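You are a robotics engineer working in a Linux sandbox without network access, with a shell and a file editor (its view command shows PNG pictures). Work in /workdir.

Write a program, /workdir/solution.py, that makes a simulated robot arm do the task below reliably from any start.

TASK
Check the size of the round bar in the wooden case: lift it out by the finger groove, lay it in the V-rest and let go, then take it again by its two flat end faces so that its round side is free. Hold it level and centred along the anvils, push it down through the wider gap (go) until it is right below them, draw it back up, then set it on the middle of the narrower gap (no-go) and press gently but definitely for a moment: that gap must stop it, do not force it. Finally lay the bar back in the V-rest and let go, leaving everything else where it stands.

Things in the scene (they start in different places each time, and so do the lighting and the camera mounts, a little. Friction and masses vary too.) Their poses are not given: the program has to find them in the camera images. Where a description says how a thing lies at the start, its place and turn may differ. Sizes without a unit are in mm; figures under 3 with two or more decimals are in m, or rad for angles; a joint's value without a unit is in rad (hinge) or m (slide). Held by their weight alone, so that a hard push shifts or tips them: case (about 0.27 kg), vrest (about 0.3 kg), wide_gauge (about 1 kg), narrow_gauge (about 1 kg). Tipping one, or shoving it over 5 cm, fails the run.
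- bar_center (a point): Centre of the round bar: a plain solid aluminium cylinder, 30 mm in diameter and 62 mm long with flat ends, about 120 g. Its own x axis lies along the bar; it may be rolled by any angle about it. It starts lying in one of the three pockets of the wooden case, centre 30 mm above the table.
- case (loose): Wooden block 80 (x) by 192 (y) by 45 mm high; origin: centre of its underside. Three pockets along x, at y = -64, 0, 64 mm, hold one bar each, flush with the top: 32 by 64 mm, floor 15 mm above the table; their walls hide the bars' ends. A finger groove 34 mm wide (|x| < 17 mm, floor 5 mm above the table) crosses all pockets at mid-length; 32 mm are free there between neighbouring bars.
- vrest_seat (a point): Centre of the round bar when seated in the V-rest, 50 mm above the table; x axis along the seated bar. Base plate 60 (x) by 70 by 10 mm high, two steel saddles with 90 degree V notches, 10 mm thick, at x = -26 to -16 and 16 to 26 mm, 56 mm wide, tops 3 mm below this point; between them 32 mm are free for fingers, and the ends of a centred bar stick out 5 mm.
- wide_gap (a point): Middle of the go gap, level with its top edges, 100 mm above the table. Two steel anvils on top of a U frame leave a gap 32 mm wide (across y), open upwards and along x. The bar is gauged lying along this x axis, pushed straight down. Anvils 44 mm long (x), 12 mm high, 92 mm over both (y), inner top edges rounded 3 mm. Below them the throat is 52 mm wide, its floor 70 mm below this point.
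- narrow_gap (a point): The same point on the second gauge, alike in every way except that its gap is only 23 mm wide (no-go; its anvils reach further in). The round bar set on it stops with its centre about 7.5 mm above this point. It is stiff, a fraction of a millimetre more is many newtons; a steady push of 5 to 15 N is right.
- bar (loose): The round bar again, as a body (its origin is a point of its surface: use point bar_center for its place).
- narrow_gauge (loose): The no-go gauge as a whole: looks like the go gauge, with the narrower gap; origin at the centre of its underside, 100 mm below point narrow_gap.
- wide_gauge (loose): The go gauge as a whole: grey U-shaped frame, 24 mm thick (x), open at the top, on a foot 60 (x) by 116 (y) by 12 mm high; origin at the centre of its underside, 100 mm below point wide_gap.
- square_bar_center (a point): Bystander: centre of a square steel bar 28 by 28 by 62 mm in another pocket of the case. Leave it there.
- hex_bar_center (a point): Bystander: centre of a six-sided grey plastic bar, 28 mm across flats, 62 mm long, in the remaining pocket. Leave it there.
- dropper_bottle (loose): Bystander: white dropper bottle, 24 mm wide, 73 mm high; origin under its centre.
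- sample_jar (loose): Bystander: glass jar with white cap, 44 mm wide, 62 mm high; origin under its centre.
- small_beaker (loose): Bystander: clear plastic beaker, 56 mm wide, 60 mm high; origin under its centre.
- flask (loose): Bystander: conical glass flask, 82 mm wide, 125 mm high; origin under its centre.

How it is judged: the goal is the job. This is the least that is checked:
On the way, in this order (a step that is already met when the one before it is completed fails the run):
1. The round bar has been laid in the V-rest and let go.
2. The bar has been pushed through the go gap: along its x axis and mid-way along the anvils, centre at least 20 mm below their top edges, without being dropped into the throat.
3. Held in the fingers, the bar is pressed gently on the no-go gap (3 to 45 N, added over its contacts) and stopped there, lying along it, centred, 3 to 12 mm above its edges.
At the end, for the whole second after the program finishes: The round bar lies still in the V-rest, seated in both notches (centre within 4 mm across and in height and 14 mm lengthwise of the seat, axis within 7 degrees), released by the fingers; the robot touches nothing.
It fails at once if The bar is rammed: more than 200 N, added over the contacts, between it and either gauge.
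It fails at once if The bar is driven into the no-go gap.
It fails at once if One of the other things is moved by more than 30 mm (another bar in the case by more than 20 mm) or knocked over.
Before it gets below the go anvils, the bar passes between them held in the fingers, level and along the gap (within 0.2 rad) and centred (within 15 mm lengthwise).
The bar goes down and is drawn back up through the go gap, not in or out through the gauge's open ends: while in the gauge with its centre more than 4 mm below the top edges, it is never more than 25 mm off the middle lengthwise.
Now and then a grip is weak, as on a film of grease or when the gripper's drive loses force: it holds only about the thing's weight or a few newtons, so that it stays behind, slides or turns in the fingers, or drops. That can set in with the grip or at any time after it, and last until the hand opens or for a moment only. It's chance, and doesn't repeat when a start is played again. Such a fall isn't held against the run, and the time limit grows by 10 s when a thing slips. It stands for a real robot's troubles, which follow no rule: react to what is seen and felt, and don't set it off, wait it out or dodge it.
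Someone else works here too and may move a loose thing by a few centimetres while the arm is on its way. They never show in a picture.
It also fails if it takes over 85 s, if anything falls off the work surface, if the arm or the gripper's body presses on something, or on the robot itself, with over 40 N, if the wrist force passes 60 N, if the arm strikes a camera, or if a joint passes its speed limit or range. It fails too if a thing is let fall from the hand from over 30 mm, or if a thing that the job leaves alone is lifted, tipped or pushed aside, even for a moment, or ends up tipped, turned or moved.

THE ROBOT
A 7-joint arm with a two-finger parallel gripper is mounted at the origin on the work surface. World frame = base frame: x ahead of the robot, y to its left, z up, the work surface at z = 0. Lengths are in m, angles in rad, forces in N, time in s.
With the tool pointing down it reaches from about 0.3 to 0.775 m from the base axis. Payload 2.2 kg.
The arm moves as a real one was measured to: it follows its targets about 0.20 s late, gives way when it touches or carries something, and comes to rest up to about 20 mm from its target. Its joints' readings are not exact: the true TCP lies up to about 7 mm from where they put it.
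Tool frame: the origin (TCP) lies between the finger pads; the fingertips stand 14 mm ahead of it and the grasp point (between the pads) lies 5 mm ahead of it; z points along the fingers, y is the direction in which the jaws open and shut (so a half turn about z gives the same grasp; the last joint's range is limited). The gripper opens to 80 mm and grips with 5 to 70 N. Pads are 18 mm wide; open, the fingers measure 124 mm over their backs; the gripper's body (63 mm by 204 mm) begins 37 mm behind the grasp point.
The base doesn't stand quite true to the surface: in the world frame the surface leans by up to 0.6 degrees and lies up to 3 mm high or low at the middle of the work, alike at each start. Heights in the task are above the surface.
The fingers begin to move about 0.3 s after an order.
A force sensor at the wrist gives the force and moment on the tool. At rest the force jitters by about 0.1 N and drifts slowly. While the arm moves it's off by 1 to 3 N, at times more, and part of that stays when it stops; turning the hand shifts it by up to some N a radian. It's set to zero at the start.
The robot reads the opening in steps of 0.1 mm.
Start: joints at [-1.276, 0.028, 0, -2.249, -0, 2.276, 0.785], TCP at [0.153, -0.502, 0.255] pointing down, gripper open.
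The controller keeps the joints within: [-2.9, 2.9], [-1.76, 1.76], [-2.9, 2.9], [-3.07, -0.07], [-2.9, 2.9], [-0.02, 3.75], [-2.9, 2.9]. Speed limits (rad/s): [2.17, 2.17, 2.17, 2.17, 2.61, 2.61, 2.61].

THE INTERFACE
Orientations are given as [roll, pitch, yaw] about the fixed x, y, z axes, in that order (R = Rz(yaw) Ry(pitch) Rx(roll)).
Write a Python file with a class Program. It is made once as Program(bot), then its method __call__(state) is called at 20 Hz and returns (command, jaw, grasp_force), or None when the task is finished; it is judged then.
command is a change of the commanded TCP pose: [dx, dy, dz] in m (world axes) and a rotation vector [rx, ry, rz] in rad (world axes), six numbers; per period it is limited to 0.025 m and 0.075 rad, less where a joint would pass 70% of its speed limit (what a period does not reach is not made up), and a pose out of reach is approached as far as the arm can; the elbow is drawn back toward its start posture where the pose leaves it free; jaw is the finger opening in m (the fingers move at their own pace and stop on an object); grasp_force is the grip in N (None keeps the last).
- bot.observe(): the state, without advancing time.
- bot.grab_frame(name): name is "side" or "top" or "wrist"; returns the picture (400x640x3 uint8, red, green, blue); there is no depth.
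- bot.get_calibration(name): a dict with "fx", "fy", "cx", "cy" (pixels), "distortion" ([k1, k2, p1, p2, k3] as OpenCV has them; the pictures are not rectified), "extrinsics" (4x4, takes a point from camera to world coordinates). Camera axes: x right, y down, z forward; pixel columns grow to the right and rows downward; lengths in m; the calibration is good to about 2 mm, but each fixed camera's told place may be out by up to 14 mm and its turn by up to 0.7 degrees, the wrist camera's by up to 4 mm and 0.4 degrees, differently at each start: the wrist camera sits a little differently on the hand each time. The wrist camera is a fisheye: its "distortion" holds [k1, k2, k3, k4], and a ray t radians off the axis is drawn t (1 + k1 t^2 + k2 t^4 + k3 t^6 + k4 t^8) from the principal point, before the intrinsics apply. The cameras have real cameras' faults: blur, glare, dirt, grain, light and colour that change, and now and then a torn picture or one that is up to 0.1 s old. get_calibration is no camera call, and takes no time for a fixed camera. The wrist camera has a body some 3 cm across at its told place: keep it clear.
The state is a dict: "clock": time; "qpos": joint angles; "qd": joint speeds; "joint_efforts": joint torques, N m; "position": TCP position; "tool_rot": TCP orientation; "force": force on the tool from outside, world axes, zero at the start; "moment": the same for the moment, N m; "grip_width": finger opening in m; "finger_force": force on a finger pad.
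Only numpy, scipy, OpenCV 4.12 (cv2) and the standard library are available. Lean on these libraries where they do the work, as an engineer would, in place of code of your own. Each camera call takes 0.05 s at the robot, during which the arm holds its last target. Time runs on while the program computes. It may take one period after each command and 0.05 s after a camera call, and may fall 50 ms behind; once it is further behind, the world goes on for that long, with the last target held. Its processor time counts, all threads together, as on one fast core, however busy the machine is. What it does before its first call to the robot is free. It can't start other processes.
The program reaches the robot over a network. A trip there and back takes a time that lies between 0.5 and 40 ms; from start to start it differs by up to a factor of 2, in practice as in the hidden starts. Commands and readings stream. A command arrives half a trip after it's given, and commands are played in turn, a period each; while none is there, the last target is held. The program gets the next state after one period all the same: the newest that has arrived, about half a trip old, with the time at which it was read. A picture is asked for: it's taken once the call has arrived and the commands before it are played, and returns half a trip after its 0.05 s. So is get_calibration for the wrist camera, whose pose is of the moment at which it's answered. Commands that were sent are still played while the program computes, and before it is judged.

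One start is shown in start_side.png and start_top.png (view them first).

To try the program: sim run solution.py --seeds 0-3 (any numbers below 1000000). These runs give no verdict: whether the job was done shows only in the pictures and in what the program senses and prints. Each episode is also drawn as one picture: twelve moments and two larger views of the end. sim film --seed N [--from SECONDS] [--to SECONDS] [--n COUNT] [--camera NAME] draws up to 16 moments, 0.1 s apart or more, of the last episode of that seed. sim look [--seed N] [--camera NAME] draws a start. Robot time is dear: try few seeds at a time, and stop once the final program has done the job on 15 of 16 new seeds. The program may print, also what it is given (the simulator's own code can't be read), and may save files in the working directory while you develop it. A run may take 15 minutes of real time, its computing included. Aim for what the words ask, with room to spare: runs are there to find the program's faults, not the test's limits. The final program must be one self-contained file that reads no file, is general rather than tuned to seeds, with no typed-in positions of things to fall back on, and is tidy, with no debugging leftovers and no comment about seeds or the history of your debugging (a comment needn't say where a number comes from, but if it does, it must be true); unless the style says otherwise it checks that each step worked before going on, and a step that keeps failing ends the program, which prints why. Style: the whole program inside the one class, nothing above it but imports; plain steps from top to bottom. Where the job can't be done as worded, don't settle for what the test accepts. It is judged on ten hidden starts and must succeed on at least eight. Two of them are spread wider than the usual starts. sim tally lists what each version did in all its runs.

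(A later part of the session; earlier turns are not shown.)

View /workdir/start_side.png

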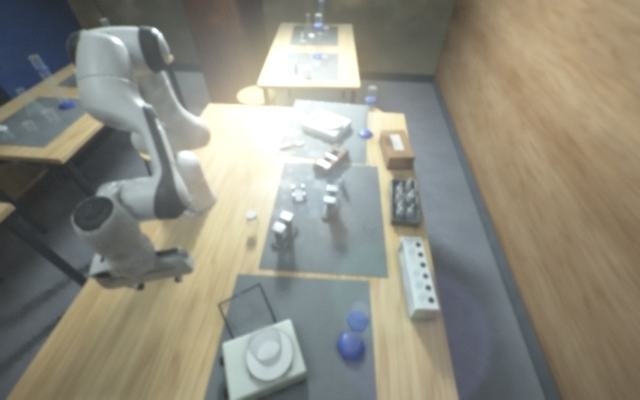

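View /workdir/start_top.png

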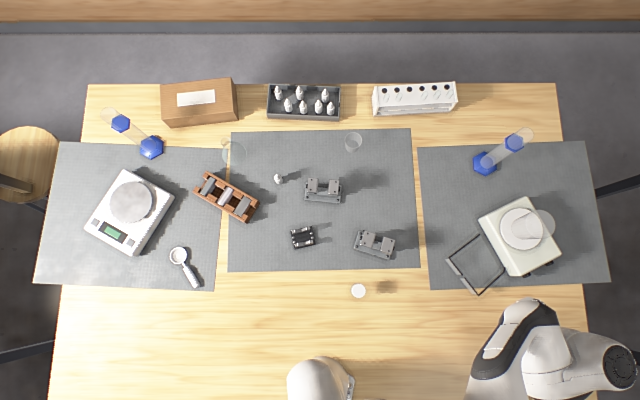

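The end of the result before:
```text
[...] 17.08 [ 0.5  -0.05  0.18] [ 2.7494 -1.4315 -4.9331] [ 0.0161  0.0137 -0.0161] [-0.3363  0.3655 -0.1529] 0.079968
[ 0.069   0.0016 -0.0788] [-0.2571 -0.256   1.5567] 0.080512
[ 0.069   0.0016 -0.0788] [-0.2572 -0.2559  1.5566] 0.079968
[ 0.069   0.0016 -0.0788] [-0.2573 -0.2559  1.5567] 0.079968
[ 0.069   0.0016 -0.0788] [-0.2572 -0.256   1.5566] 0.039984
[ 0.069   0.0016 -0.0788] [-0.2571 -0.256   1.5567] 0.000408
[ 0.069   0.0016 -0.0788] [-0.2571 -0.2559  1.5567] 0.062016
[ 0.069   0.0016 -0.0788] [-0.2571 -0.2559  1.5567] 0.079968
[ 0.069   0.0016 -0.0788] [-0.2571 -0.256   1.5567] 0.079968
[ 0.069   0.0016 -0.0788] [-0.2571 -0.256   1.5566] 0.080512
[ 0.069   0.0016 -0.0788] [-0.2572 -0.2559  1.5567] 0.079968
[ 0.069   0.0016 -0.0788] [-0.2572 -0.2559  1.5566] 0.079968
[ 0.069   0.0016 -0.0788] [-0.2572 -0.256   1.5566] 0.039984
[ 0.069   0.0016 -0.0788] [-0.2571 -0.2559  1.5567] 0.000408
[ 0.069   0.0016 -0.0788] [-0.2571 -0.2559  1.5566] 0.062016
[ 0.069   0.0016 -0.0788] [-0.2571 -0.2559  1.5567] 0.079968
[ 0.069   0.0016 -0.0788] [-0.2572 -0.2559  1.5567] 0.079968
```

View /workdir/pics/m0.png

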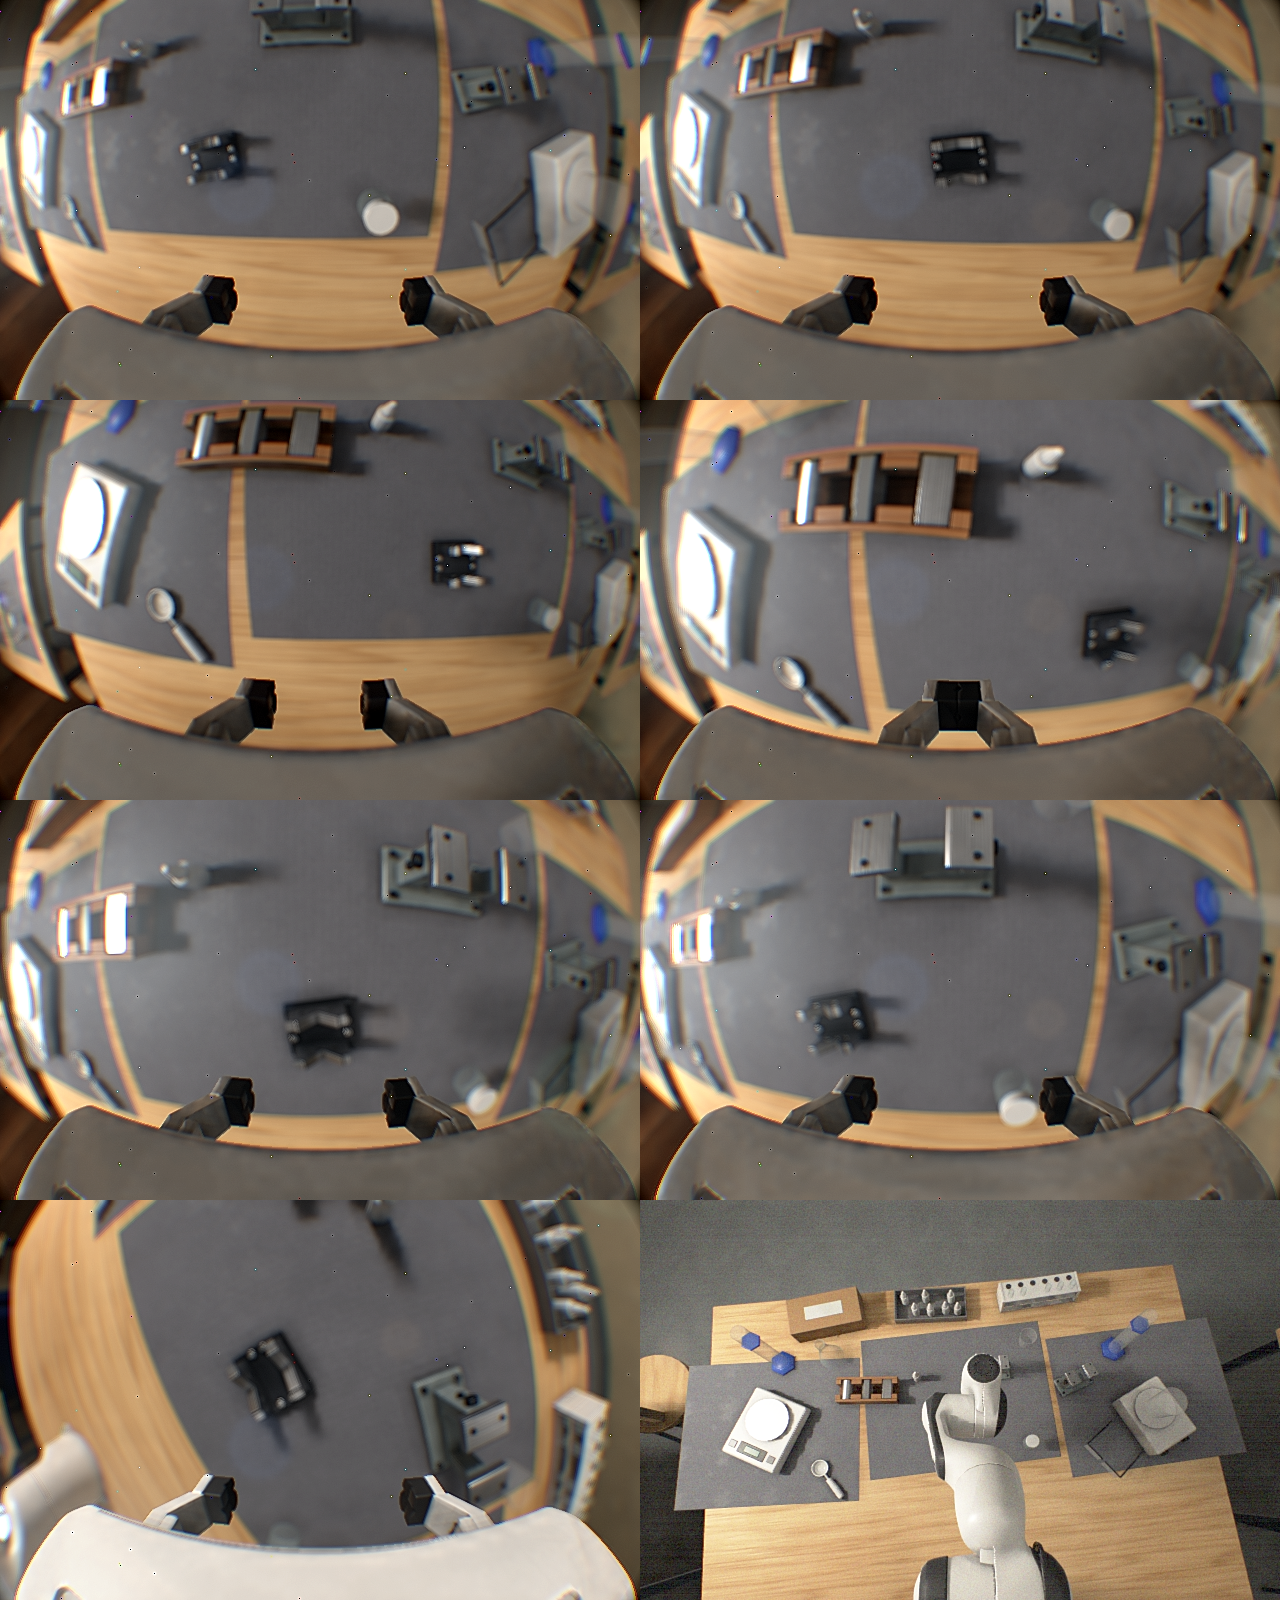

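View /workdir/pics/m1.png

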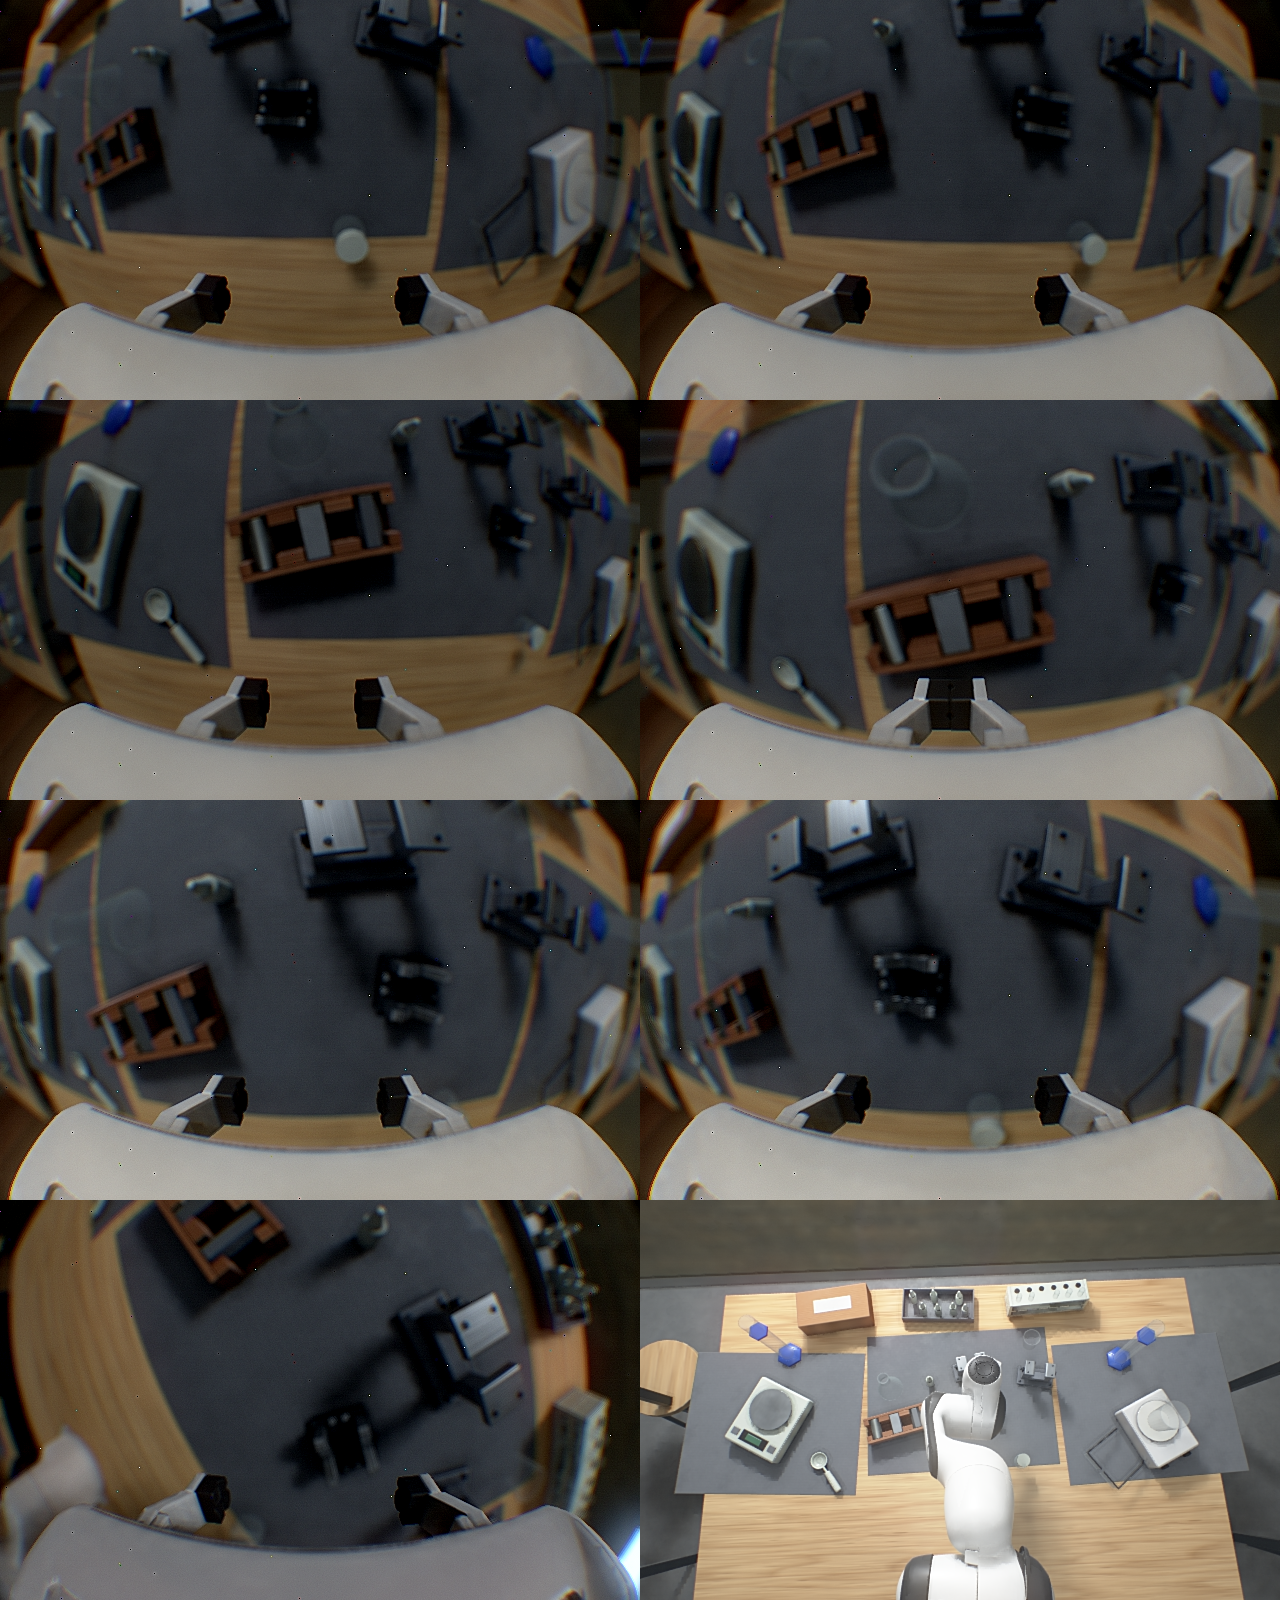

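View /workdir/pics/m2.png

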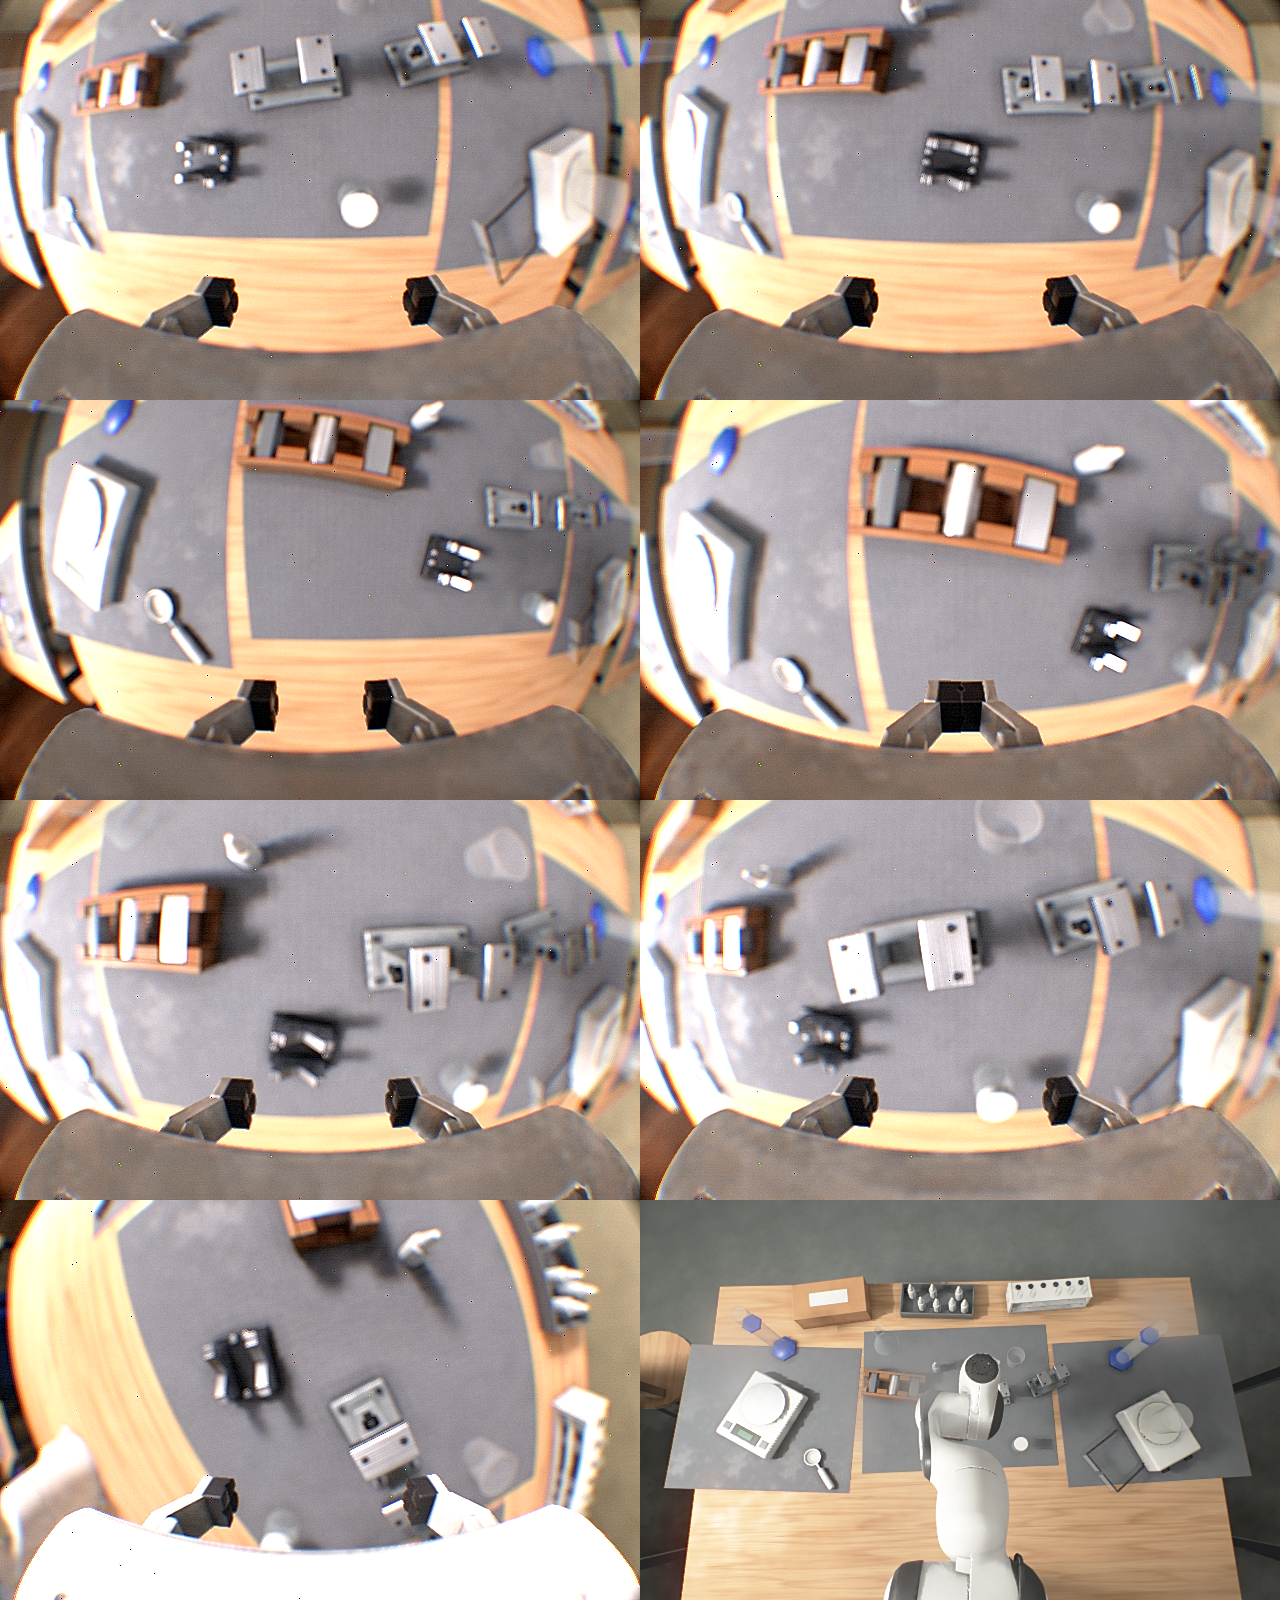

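```bash
cd /workdir; cat > dev/snap.py <<'E'
import numpy as np, pickle
class Program:
    def __init__(s,bot): s.bot=bot
    def __call__(s,st):
        fr=[]
        for n in ['top','top','side','wrist','wrist']:
            fr.append((n,s.bot.grab_frame(n),s.bot.get_calibration(n),dict(s.bot.observe())))
        k='%06d'%(abs(fr[0][2]['extrinsics'][0,3])*1e6)
        pickle.dump(fr,open('data/s_%s.pkl'%k,'wb'));print('KEY',k)
E
sim run dev/snap.py --seeds 0-23 > dev/snap.log; python3 - <<'E'
import re,os,pickle,cv2,numpy as np
t=open('/workdir/dev/snap.log').read()
for s,k in re.findall(r'seed (\d+): ran.*?KEY (\d+)',t,re.S): os.rename(f'/workdir/data/s_{k}.pkl',f'/workdir/data/s{s}.pkl')
T=[]
for s in range(24):
    fr=pickle.load(open(f'/workdir/data/s{s}.pkl','rb'));n,im,c,st=fr[0]
    X,Y=np.meshgrid(np.arange(.85,.2,-.002),np.arange(.5,-.5,-.002),indexing='ij')
    P=np.stack([X,Y,X*0+.02],-1);E=c['extrinsics'];Q=(P-E[:3,3])@E[:3,:3]
    o=cv2.remap(im,(Q[...,0]/Q[...,2]*c['fx']+c['cx']).astype('f4'),(Q[...,1]/Q[...,2]*c['fy']+c['cy']).astype('f4'),cv2.INTER_CUBIC)[...,::-1].copy()
    cv2.putText(o,str(s),(5,20),0,.7,(0,0,255),2);T.append(o)
for k in range(2): cv2.imwrite(f'/workdir/pics/o{k}.png',np.vstack([np.hstack(T[k*12+i:k*12+i+3]) for i in range(0,12,3)]))
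E
```

View /workdir/pics/o0.png

View /workdir/pics/o1.png

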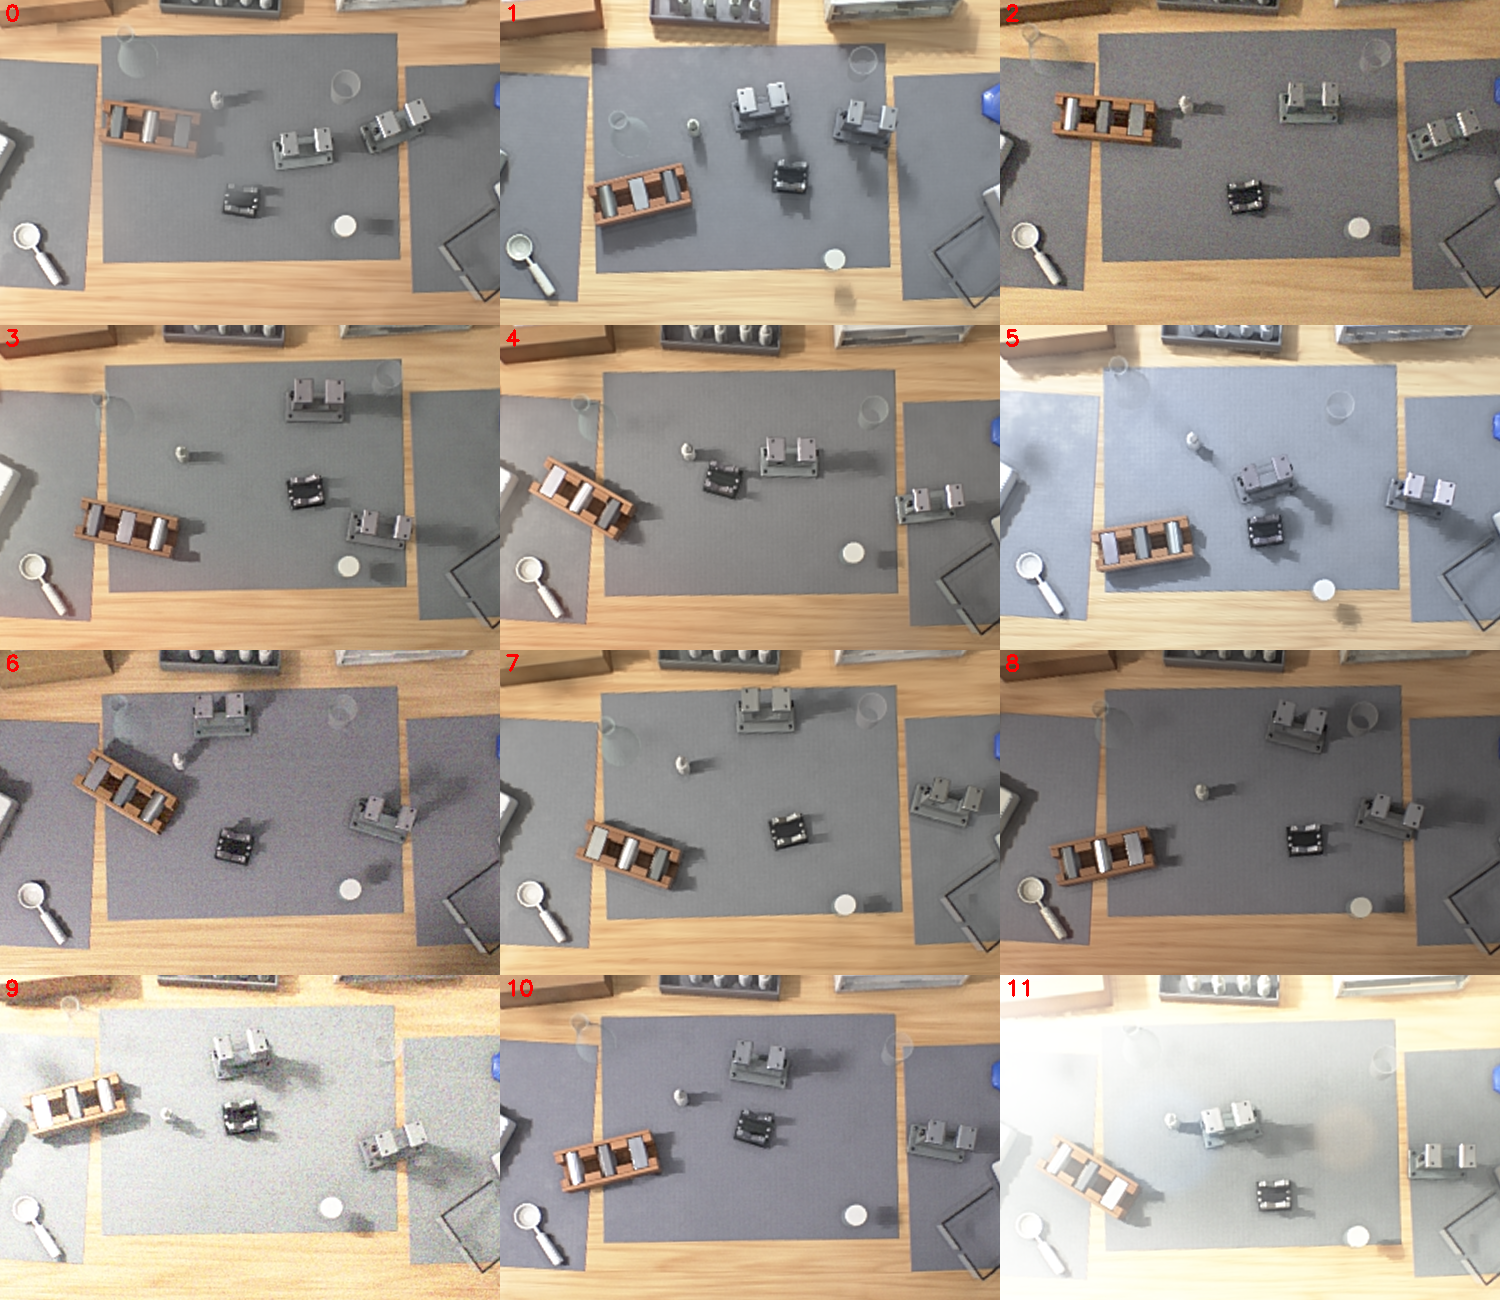

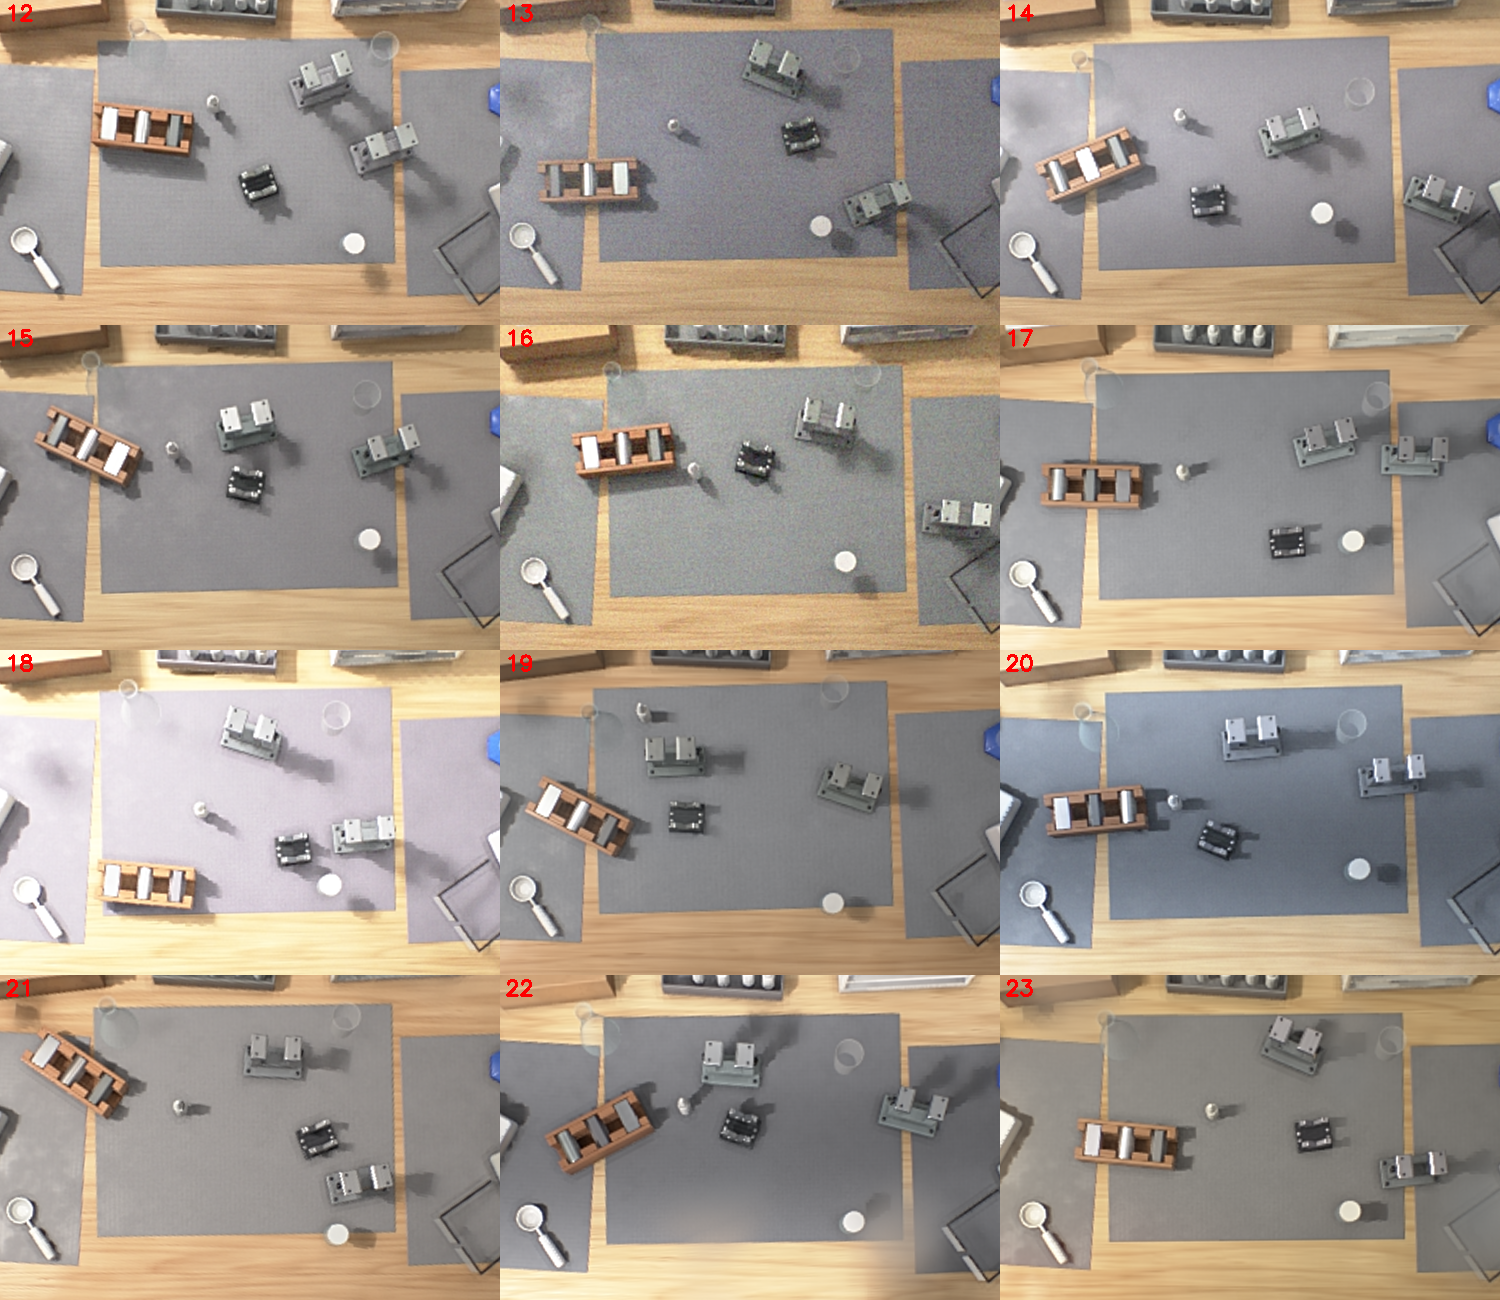

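```bash
cd /workdir; cat > dev/servo.py <<'E'
import numpy as np, pickle
from scipy.spatial.transform import Rotation as Ro
class Program:
    def __init__(s,bot):
        s.bot=bot; s.g=s.run(); s.log=[]; s.I=np.zeros(6); s.kp=0;s.ki=0;s.nl=0;s.tag=-1
    def __call__(s,st):
        s.st=st; s.x=np.array(st['position']); s.X=Ro.from_euler('xyz',st['tool_rot'])
        if not hasattr(s,'p'):
            s.p=s.x.copy(); s.R=s.X; s.cp=s.p.copy(); s.cR=s.R; s.hist=[(s.p,s.R)]*5
        return next(s.g,None)
    def step(s):
        s.hist=s.hist[1:]+[(s.p,s.R)]
        p,R=s.hist[0]
        e=np.r_[p-s.x,(R*s.X.inv()).as_rotvec()]
        sc=np.array([.001]*3+[.003]*3)
        s.I+=.05*(s.ki*e+s.nl*sc*np.tanh(e/sc*1.5))
        u=s.I+s.kp*e
        cp=s.p+u[:3];cR=Ro.from_rotvec(u[3:])*s.R
        c=np.r_[cp-s.cp,(cR*s.cR.inv()).as_rotvec()];s.cp=cp;s.cR=cR
        s.log.append((dict(s.st),s.p.copy(),s.R.as_matrix(),cp,cR.as_matrix(),s.tag,e))
        return c,.08,20
    def go(s,p,yaw,T,hold=30):
        p0=s.p.copy();R0=s.R;R1=Ro.from_euler('xyz',[np.pi,0,yaw]);rv=(R1*R0.inv()).as_rotvec();n=int(T*20)
        for i in range(1,n+1+hold):
            u=min(i/n,1);u=u**3*(10-15*u+6*u*u)
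            s.p=p0+(np.array(p)-p0)*u;s.R=Ro.from_rotvec(rv*u)*R0
            yield s.step()
    def run(s):
        yield from s.go([.5,-.1,.25],0,2.,10)
        for s.tag,(s.kp,s.ki,s.nl) in enumerate([(0,2.5,0),(1,3,0),(1,3,8),(2,5,12)]):
            yield from s.go([.55,.15,.22],0,1.2)
            yield from s.go([.553,.147,.22],0.02,.3)
            yield from s.go([.553,.147,.16],0.02,1.2,20)
            yield from s.go([.5,-.1,.25],0,1.2)
        pickle.dump(s.log,open('data/servo.pkl','wb'))
E
sim run dev/servo.py --seeds 3; cat > dev/plot.py <<'E'
import numpy as np,cv2
def plot(t,rows,name,W=1800,H=220):
    im=np.full((H*len(rows),W,3),255,np.uint8);t=np.array(t);X=(t-t[0])/(t[-1]-t[0])*(W-1)
    for k,(lab,Y,lim,g) in enumerate(rows):
        Y=np.array(Y).reshape(len(t),-1)
        for v in np.arange(-lim,lim+1e-9,g): y=int(H*k+H/2-v/lim*H/2);cv2.line(im,(0,y),(W,y),(120,)*3 if abs(v)<1e-9 or abs(abs(v)-lim)<1e-9 else (225,)*3)
        for s in range(int(t[0])+1,int(t[-1])+1):
            x=int((s-t[0])/(t[-1]-t[0])*W);cv2.line(im,(x,H*k),(x,H*k+H),(225,)*3)
            if s%2==0:cv2.putText(im,str(s),(x,H*k+H-3),0,.35,(0,0,0))
        for j in range(Y.shape[1]): cv2.polylines(im,[np.c_[X,H*k+H/2-np.clip(Y[:,j],-lim,lim)/lim*H/2].astype('i4')],0,[(0,0,255),(0,160,0),(255,0,0),(0,0,0)][j%4],1,16)
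        cv2.putText(im,'%s +-%g'%(lab,lim),(5,H*k+15),0,.5,(0,0,0))
    cv2.imwrite(name,im)
E
cat > dev/v2.py <<'E'
import pickle,numpy as np
from plot import plot
L=pickle.load(open('data/servo.pkl','rb'));t=[l[0]['clock'] for l in L];e=np.array([l[6] for l in L])
plot(t,[('ref',[l[1]-[.5,0,.2] for l in L],.2,.1),('e',e[:,:3]*1e3,6,1),('er',e[:,3:],.03,.01),('u',[(l[3]-l[1])*1e3 for l in L],20,5),('F',[l[0]['force'] for l in L],4,1)],'pics/p.png')
E
python3 dev/v2.py
```

View /workdir/pics/p.png

```text
seed 3: ran (41.41 s)
  peaks (forces smoothed over 0.04 s; joint_speed as a share of its limit): {'wrist_N': 8.51, 'joint_speed': 0.64}
seed 3 drawn, picture: /workdir/pics/film_28_3.png
1 run
```

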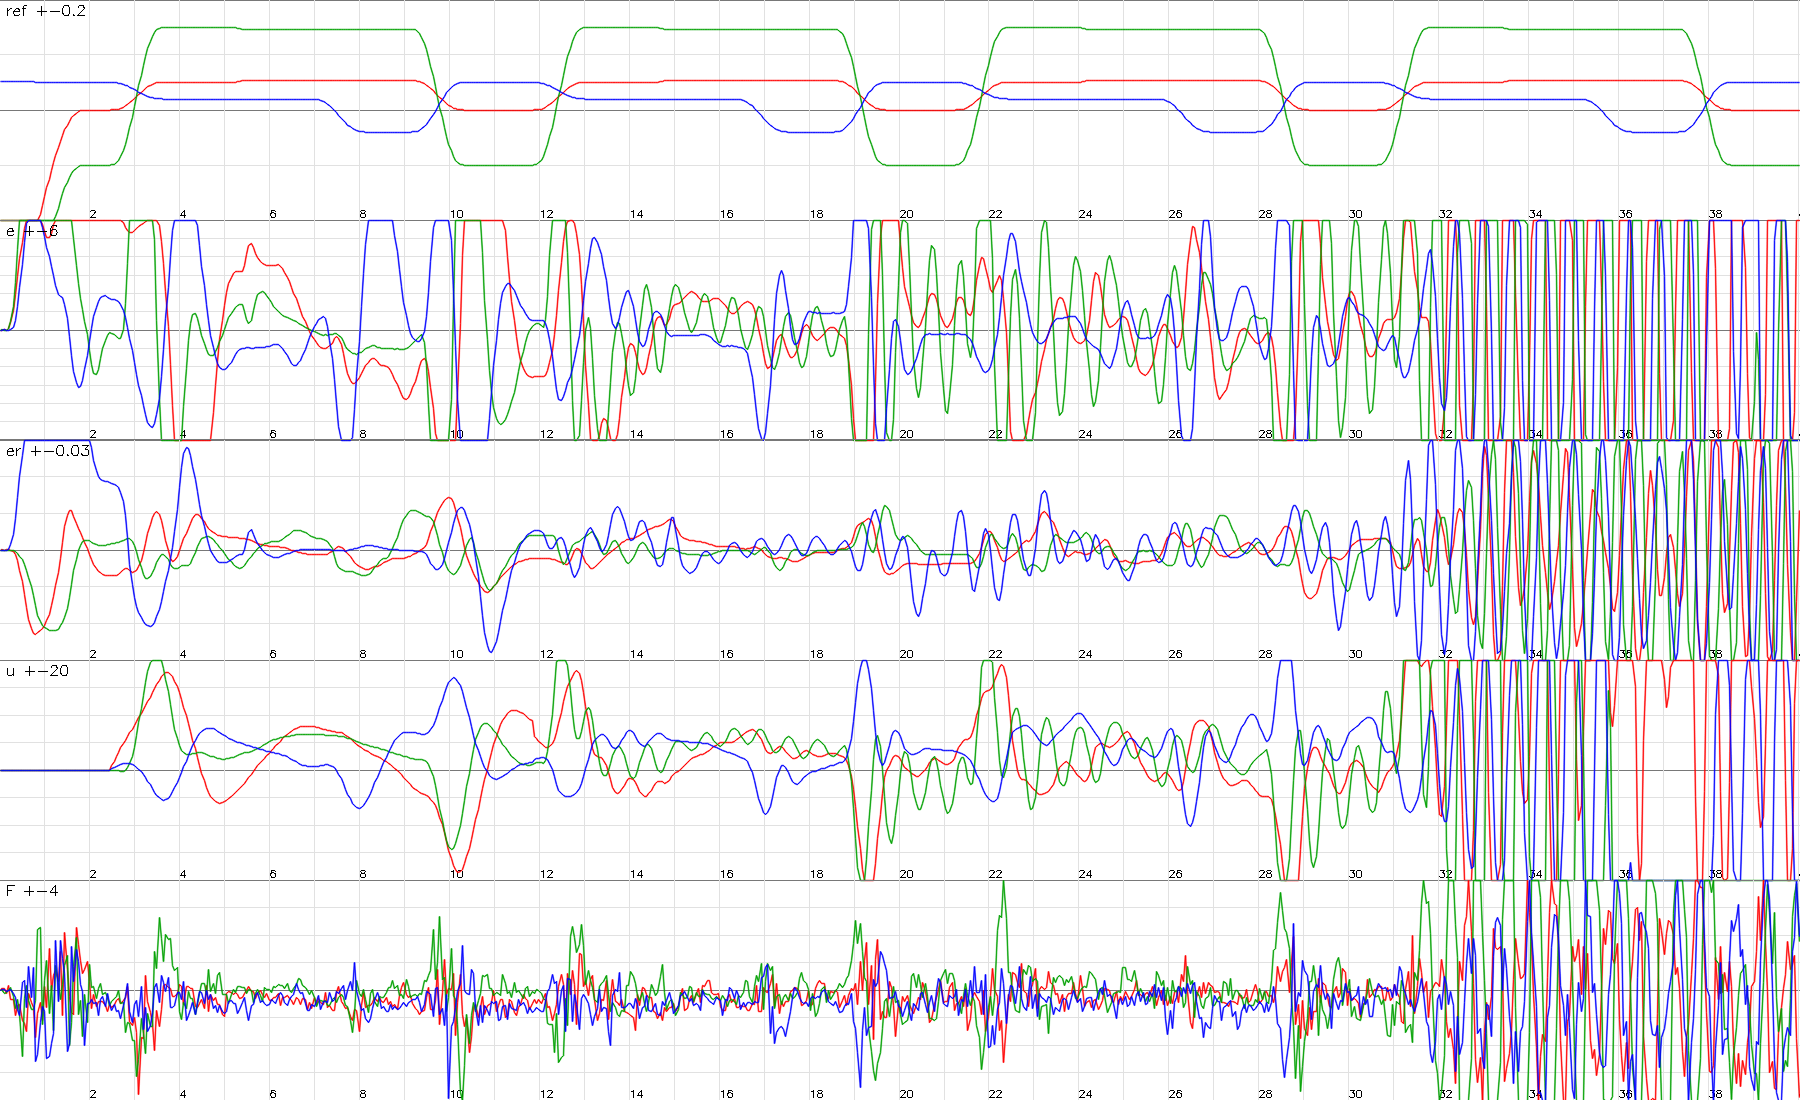

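```bash
cd /workdir; cat > dev/kin.py <<'E'
import numpy as np
from scipy.spatial.transform import Rotation as Ro
DH=[(0,.333,0),(0,0,-1),(0,.316,1),(.0825,0,1),(-.0825,.384,-1),(0,0,1),(.088,0,1)]
def frames(q):
    T=np.eye(4);o=[]
    for (a,d,s),t in zip(DH,q):
        ca,sa=(1,0) if s==0 else (0,s);c,n=np.cos(t),np.sin(t)
        T=T@np.array([[c,-n,0,a],[n*ca,c*ca,-sa,-d*sa],[n*sa,c*sa,ca,d*ca],[0,0,0,1]]);o.append(T)
    return o
TOOL=np.eye(4);TOOL[:3,:3]=Ro.from_euler('z',-np.pi/4).as_matrix();TOOL[2,3]=.107+.098
def fk(q): return frames(q)[-1]@TOOL
def jac(q,back=0):
    F=np.array(frames(q));T=F[-1]@TOOL;p=T[:3,3]-back*T[:3,2];z=F[:,:3,2]
    return np.vstack([np.cross(z,p-F[:,:3,3]).T,z.T])
def I6(a): return np.array([[a[0],a[3],a[4]],[a[3],a[1],a[5]],[a[4],a[5],a[2]]])
LK=[(0,4.970684,(0.003875,0.002081,-0.04762),(0.70337,0.70661,0.009117,-0.000139,0.006772,0.019169)),
(1,0.646926,(-0.003141,-0.02872,0.003495),(0.007962,2.811e-2,2.5995e-2,-3.925e-3,1.0254e-2,7.04e-4)),
(2,3.228604,(2.7518e-2,3.9252e-2,-6.6502e-2),(3.7242e-2,3.6155e-2,1.083e-2,-4.761e-3,-1.1396e-2,-1.2805e-2)),
(3,3.587895,(-5.317e-2,1.04419e-1,2.7454e-2),(2.5853e-2,1.9552e-2,2.8323e-2,7.796e-3,-1.332e-3,8.641e-3)),
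(4,1.225946,(-1.1953e-2,4.1065e-2,-3.8437e-2),(3.5549e-2,2.9474e-2,8.627e-3,-2.117e-3,-4.037e-3,2.29e-4)),
(5,1.666555,(6.0149e-2,-1.4117e-2,-1.0517e-2),(1.964e-3,4.354e-3,5.433e-3,1.09e-4,-1.158e-3,3.41e-4)),
(6,0.735522,(1.0517e-2,-4.252e-3,6.1597e-2),(1.2516e-2,1.0027e-2,4.815e-3,-4.28e-4,-1.196e-3,-7.41e-4)),
(6,.76,(-.007,.007,.139),(.002,.002,.0017,0,0,0))]
def dyn(q):
    F=np.array(frames(q));z=F[:,:3,2];M=np.zeros((7,7));g=np.zeros(7)
    for i,m,c,I in LK:
        R=F[i,:3,:3];p=F[i,:3,3]+R@c;k=(np.arange(7)<=i)
        Jv=np.cross(z,p-F[:,:3,3]).T*k;Jw=z.T*k
        M+=m*Jv.T@Jv+Jw.T@R@I6(I)@R.T@Jw;g+=m*9.81*Jv[2]
    return M,g
Q0=np.array([-1.276,0.028,0,-2.249,0,2.276,0.785])
def ik(q,p,R,n=3):
    for _ in range(n):
        T=fk(q);e=np.r_[p-T[:3,3],Ro.from_matrix(R@T[:3,:3].T).as_rotvec()];q=q+np.linalg.pinv(jac(q))@e
    return q
E
cat > dev/id.py <<'E'
import pickle,numpy as np
from kin import *
from plot import plot
np.set_printoptions(precision=4,suppress=True,linewidth=160)
L=pickle.load(open('data/servo.pkl','rb'));t=np.array([l[0]['clock'] for l in L]);q=np.array([l[0]['qpos'] for l in L]);qd=np.array([l[0]['qd'] for l in L]);tau=np.array([l[0]['joint_efforts'] for l in L])
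print(np.diff(t)[:10]);print(fk(q[0]),L[0][0]['position'],fk(q[200])[:3,3]-L[200][0]['position'])
D=[dyn(x) for x in q];g=np.array([d[1] for d in D]);r=tau-g
plot(t,[('tau%d'%i,np.c_[r[:,i],qd[:,i]*20,q[:,i]],4 if i<4 else 2,1) for i in range(7)],'pics/p.png',H=170)
E
python3 dev/id.py
```

View /workdir/pics/p.png

```text
[0.0417 0.05   0.05   0.05   0.05   0.05   0.05   0.05   0.05   0.05  ]
[[ 0.2905 -0.9569 -0.0022  0.1519]
 [-0.9568 -0.2905  0.0074 -0.5002]
 [-0.0077 -0.     -1.      0.252 ]
 [ 0.      0.      0.      1.    ]] [ 0.1519 -0.5002  0.2514] [0.     0.     0.0006]
```

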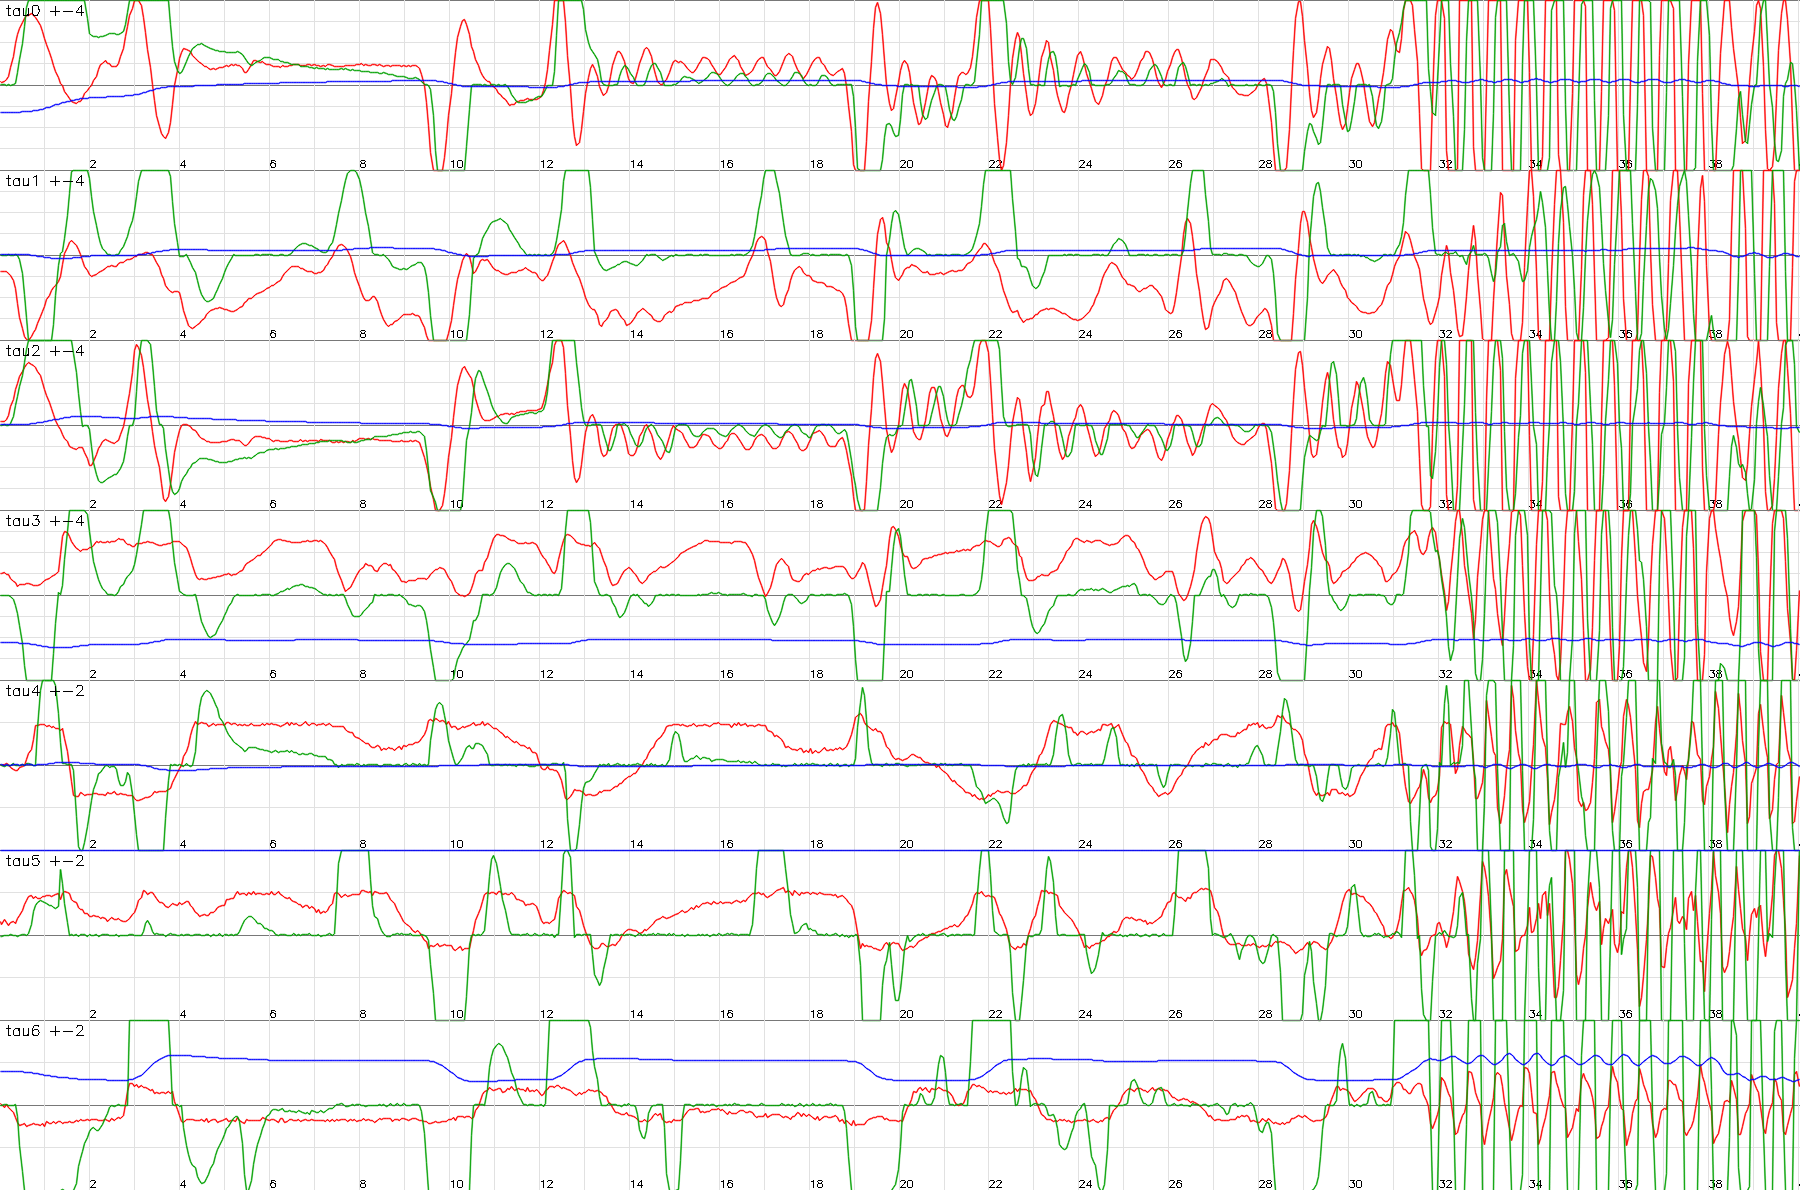

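```bash
cd /workdir; sed -i 's/.107+.098/.107+.0986/' dev/kin.py; cat > dev/id2.py <<'E'
import pickle,numpy as np
from kin import *
from plot import plot
np.set_printoptions(precision=3,suppress=True,linewidth=160)
L=pickle.load(open('data/servo.pkl','rb'))[:690];t=np.array([l[0]['clock'] for l in L]);q=np.array([l[0]['qpos'] for l in L]);qd=np.array([l[0]['qd'] for l in L]);tau=np.array([l[0]['joint_efforts'] for l in L])
D=[dyn(x) for x in q];g=np.array([d[1] for d in D]);r=tau-g
def cmds(al):
    x=Q0.copy();o=[]
    T=fk(Q0);dp=T[:3,3]-L[0][1];dR=L[0][2].T@T[:3,:3]
    for l in L:
        J=jac(x);x=x+al*(np.eye(7)-np.linalg.pinv(J)@J)@(Q0-x);x=ik(x,l[3]+dp,l[4]@dR);o.append(x)
    return np.array(o)
Js={b:np.array([jac(x,b) for x in q]) for b in (0,.0986)}
best=None
for al in (.01,.02,.03,.05,.1):
  qc=cmds(al)
  for b in Js:
   for dl in (.05,.075,.1,.125,.15,.175):
    e=np.array([np.interp(t-dl,t,qc[:,i]) for i in range(7)]).T-q;J=Js[b];C=[]
    for v in (e,-qd):
        C+=[v*np.eye(7)[i] for i in range(7)]
        C+=[np.einsum('nki,nkj,nj->ni',J[:,s],J[:,s],v) for s in (slice(0,3),slice(3,6))]
    C+=[np.ones_like(e)*np.eye(7)[i] for i in range(7)]+[g]
    A=np.array([c.ravel() for c in C]).T;x=np.linalg.lstsq(A,r.ravel(),rcond=None)[0];res=(A@x-r.ravel()).std()
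    if best is None or res<best[0]:best=(res,al,b,dl,x,(A@x).reshape(-1,7),qc)
  print(al,best[:4])
x=best[4];print(x[:9],x[9:18],x[18:])
qdd=np.gradient(qd,t,axis=0);f=r-np.array([d[0]@a for d,a in zip(D,qdd)])
for i in range(7):
    k=abs(qd[:,i])>.01;A=np.c_[np.sign(qd[k,i]),qd[k,i],qdd[k,i],np.ones(k.sum()),np.sign(qd[k,i])*abs(g[k,i])];print(i,np.linalg.lstsq(A[:,:4],f[k,i],rcond=None)[0])
plot(t,[('tau%d'%i,np.c_[r[:,i],best[5][:,i],(best[6]-q)[:,i]*30],4 if i<4 else 2,1) for i in range(7)],'pics/p.png',H=170)
E
python3 dev/id2.py
```

```text
0.01 (np.float64(0.9237890122861606), 0.01, 0.0986, 0.05)
0.02 (np.float64(0.9176395414028407), 0.02, 0.0986, 0.05)
0.03 (np.float64(0.9146193886040085), 0.03, 0.0986, 0.05)
0.05 (np.float64(0.9108473130941247), 0.05, 0.0986, 0.05)
0.1 (np.float64(0.9068658873988517), 0.1, 0.0986, 0.05)
[  0.974   5.019   2.231  -2.024   0.827  11.608   0.254 165.935  -6.485] [ 1.229  1.846 -0.804 -3.548 -2.524  0.368 -0.704 22.705 -1.997] [ 0.768  7.23  -1.704 -4.206  0.222 -0.128 -0.136  0.301]
0 [0.772 0.366 0.413 0.172]
1 [ 1.103  0.04   0.209 -1.777]
2 [ 0.706  0.988  0.298 -0.006]
3 [0.806 0.229 0.136 1.545]
4 [ 0.826 -0.023  0.085  0.12 ]
5 [0.593 0.072 0.036 0.338]
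6 [ 0.365  0.011  0.04  -0.005]
```

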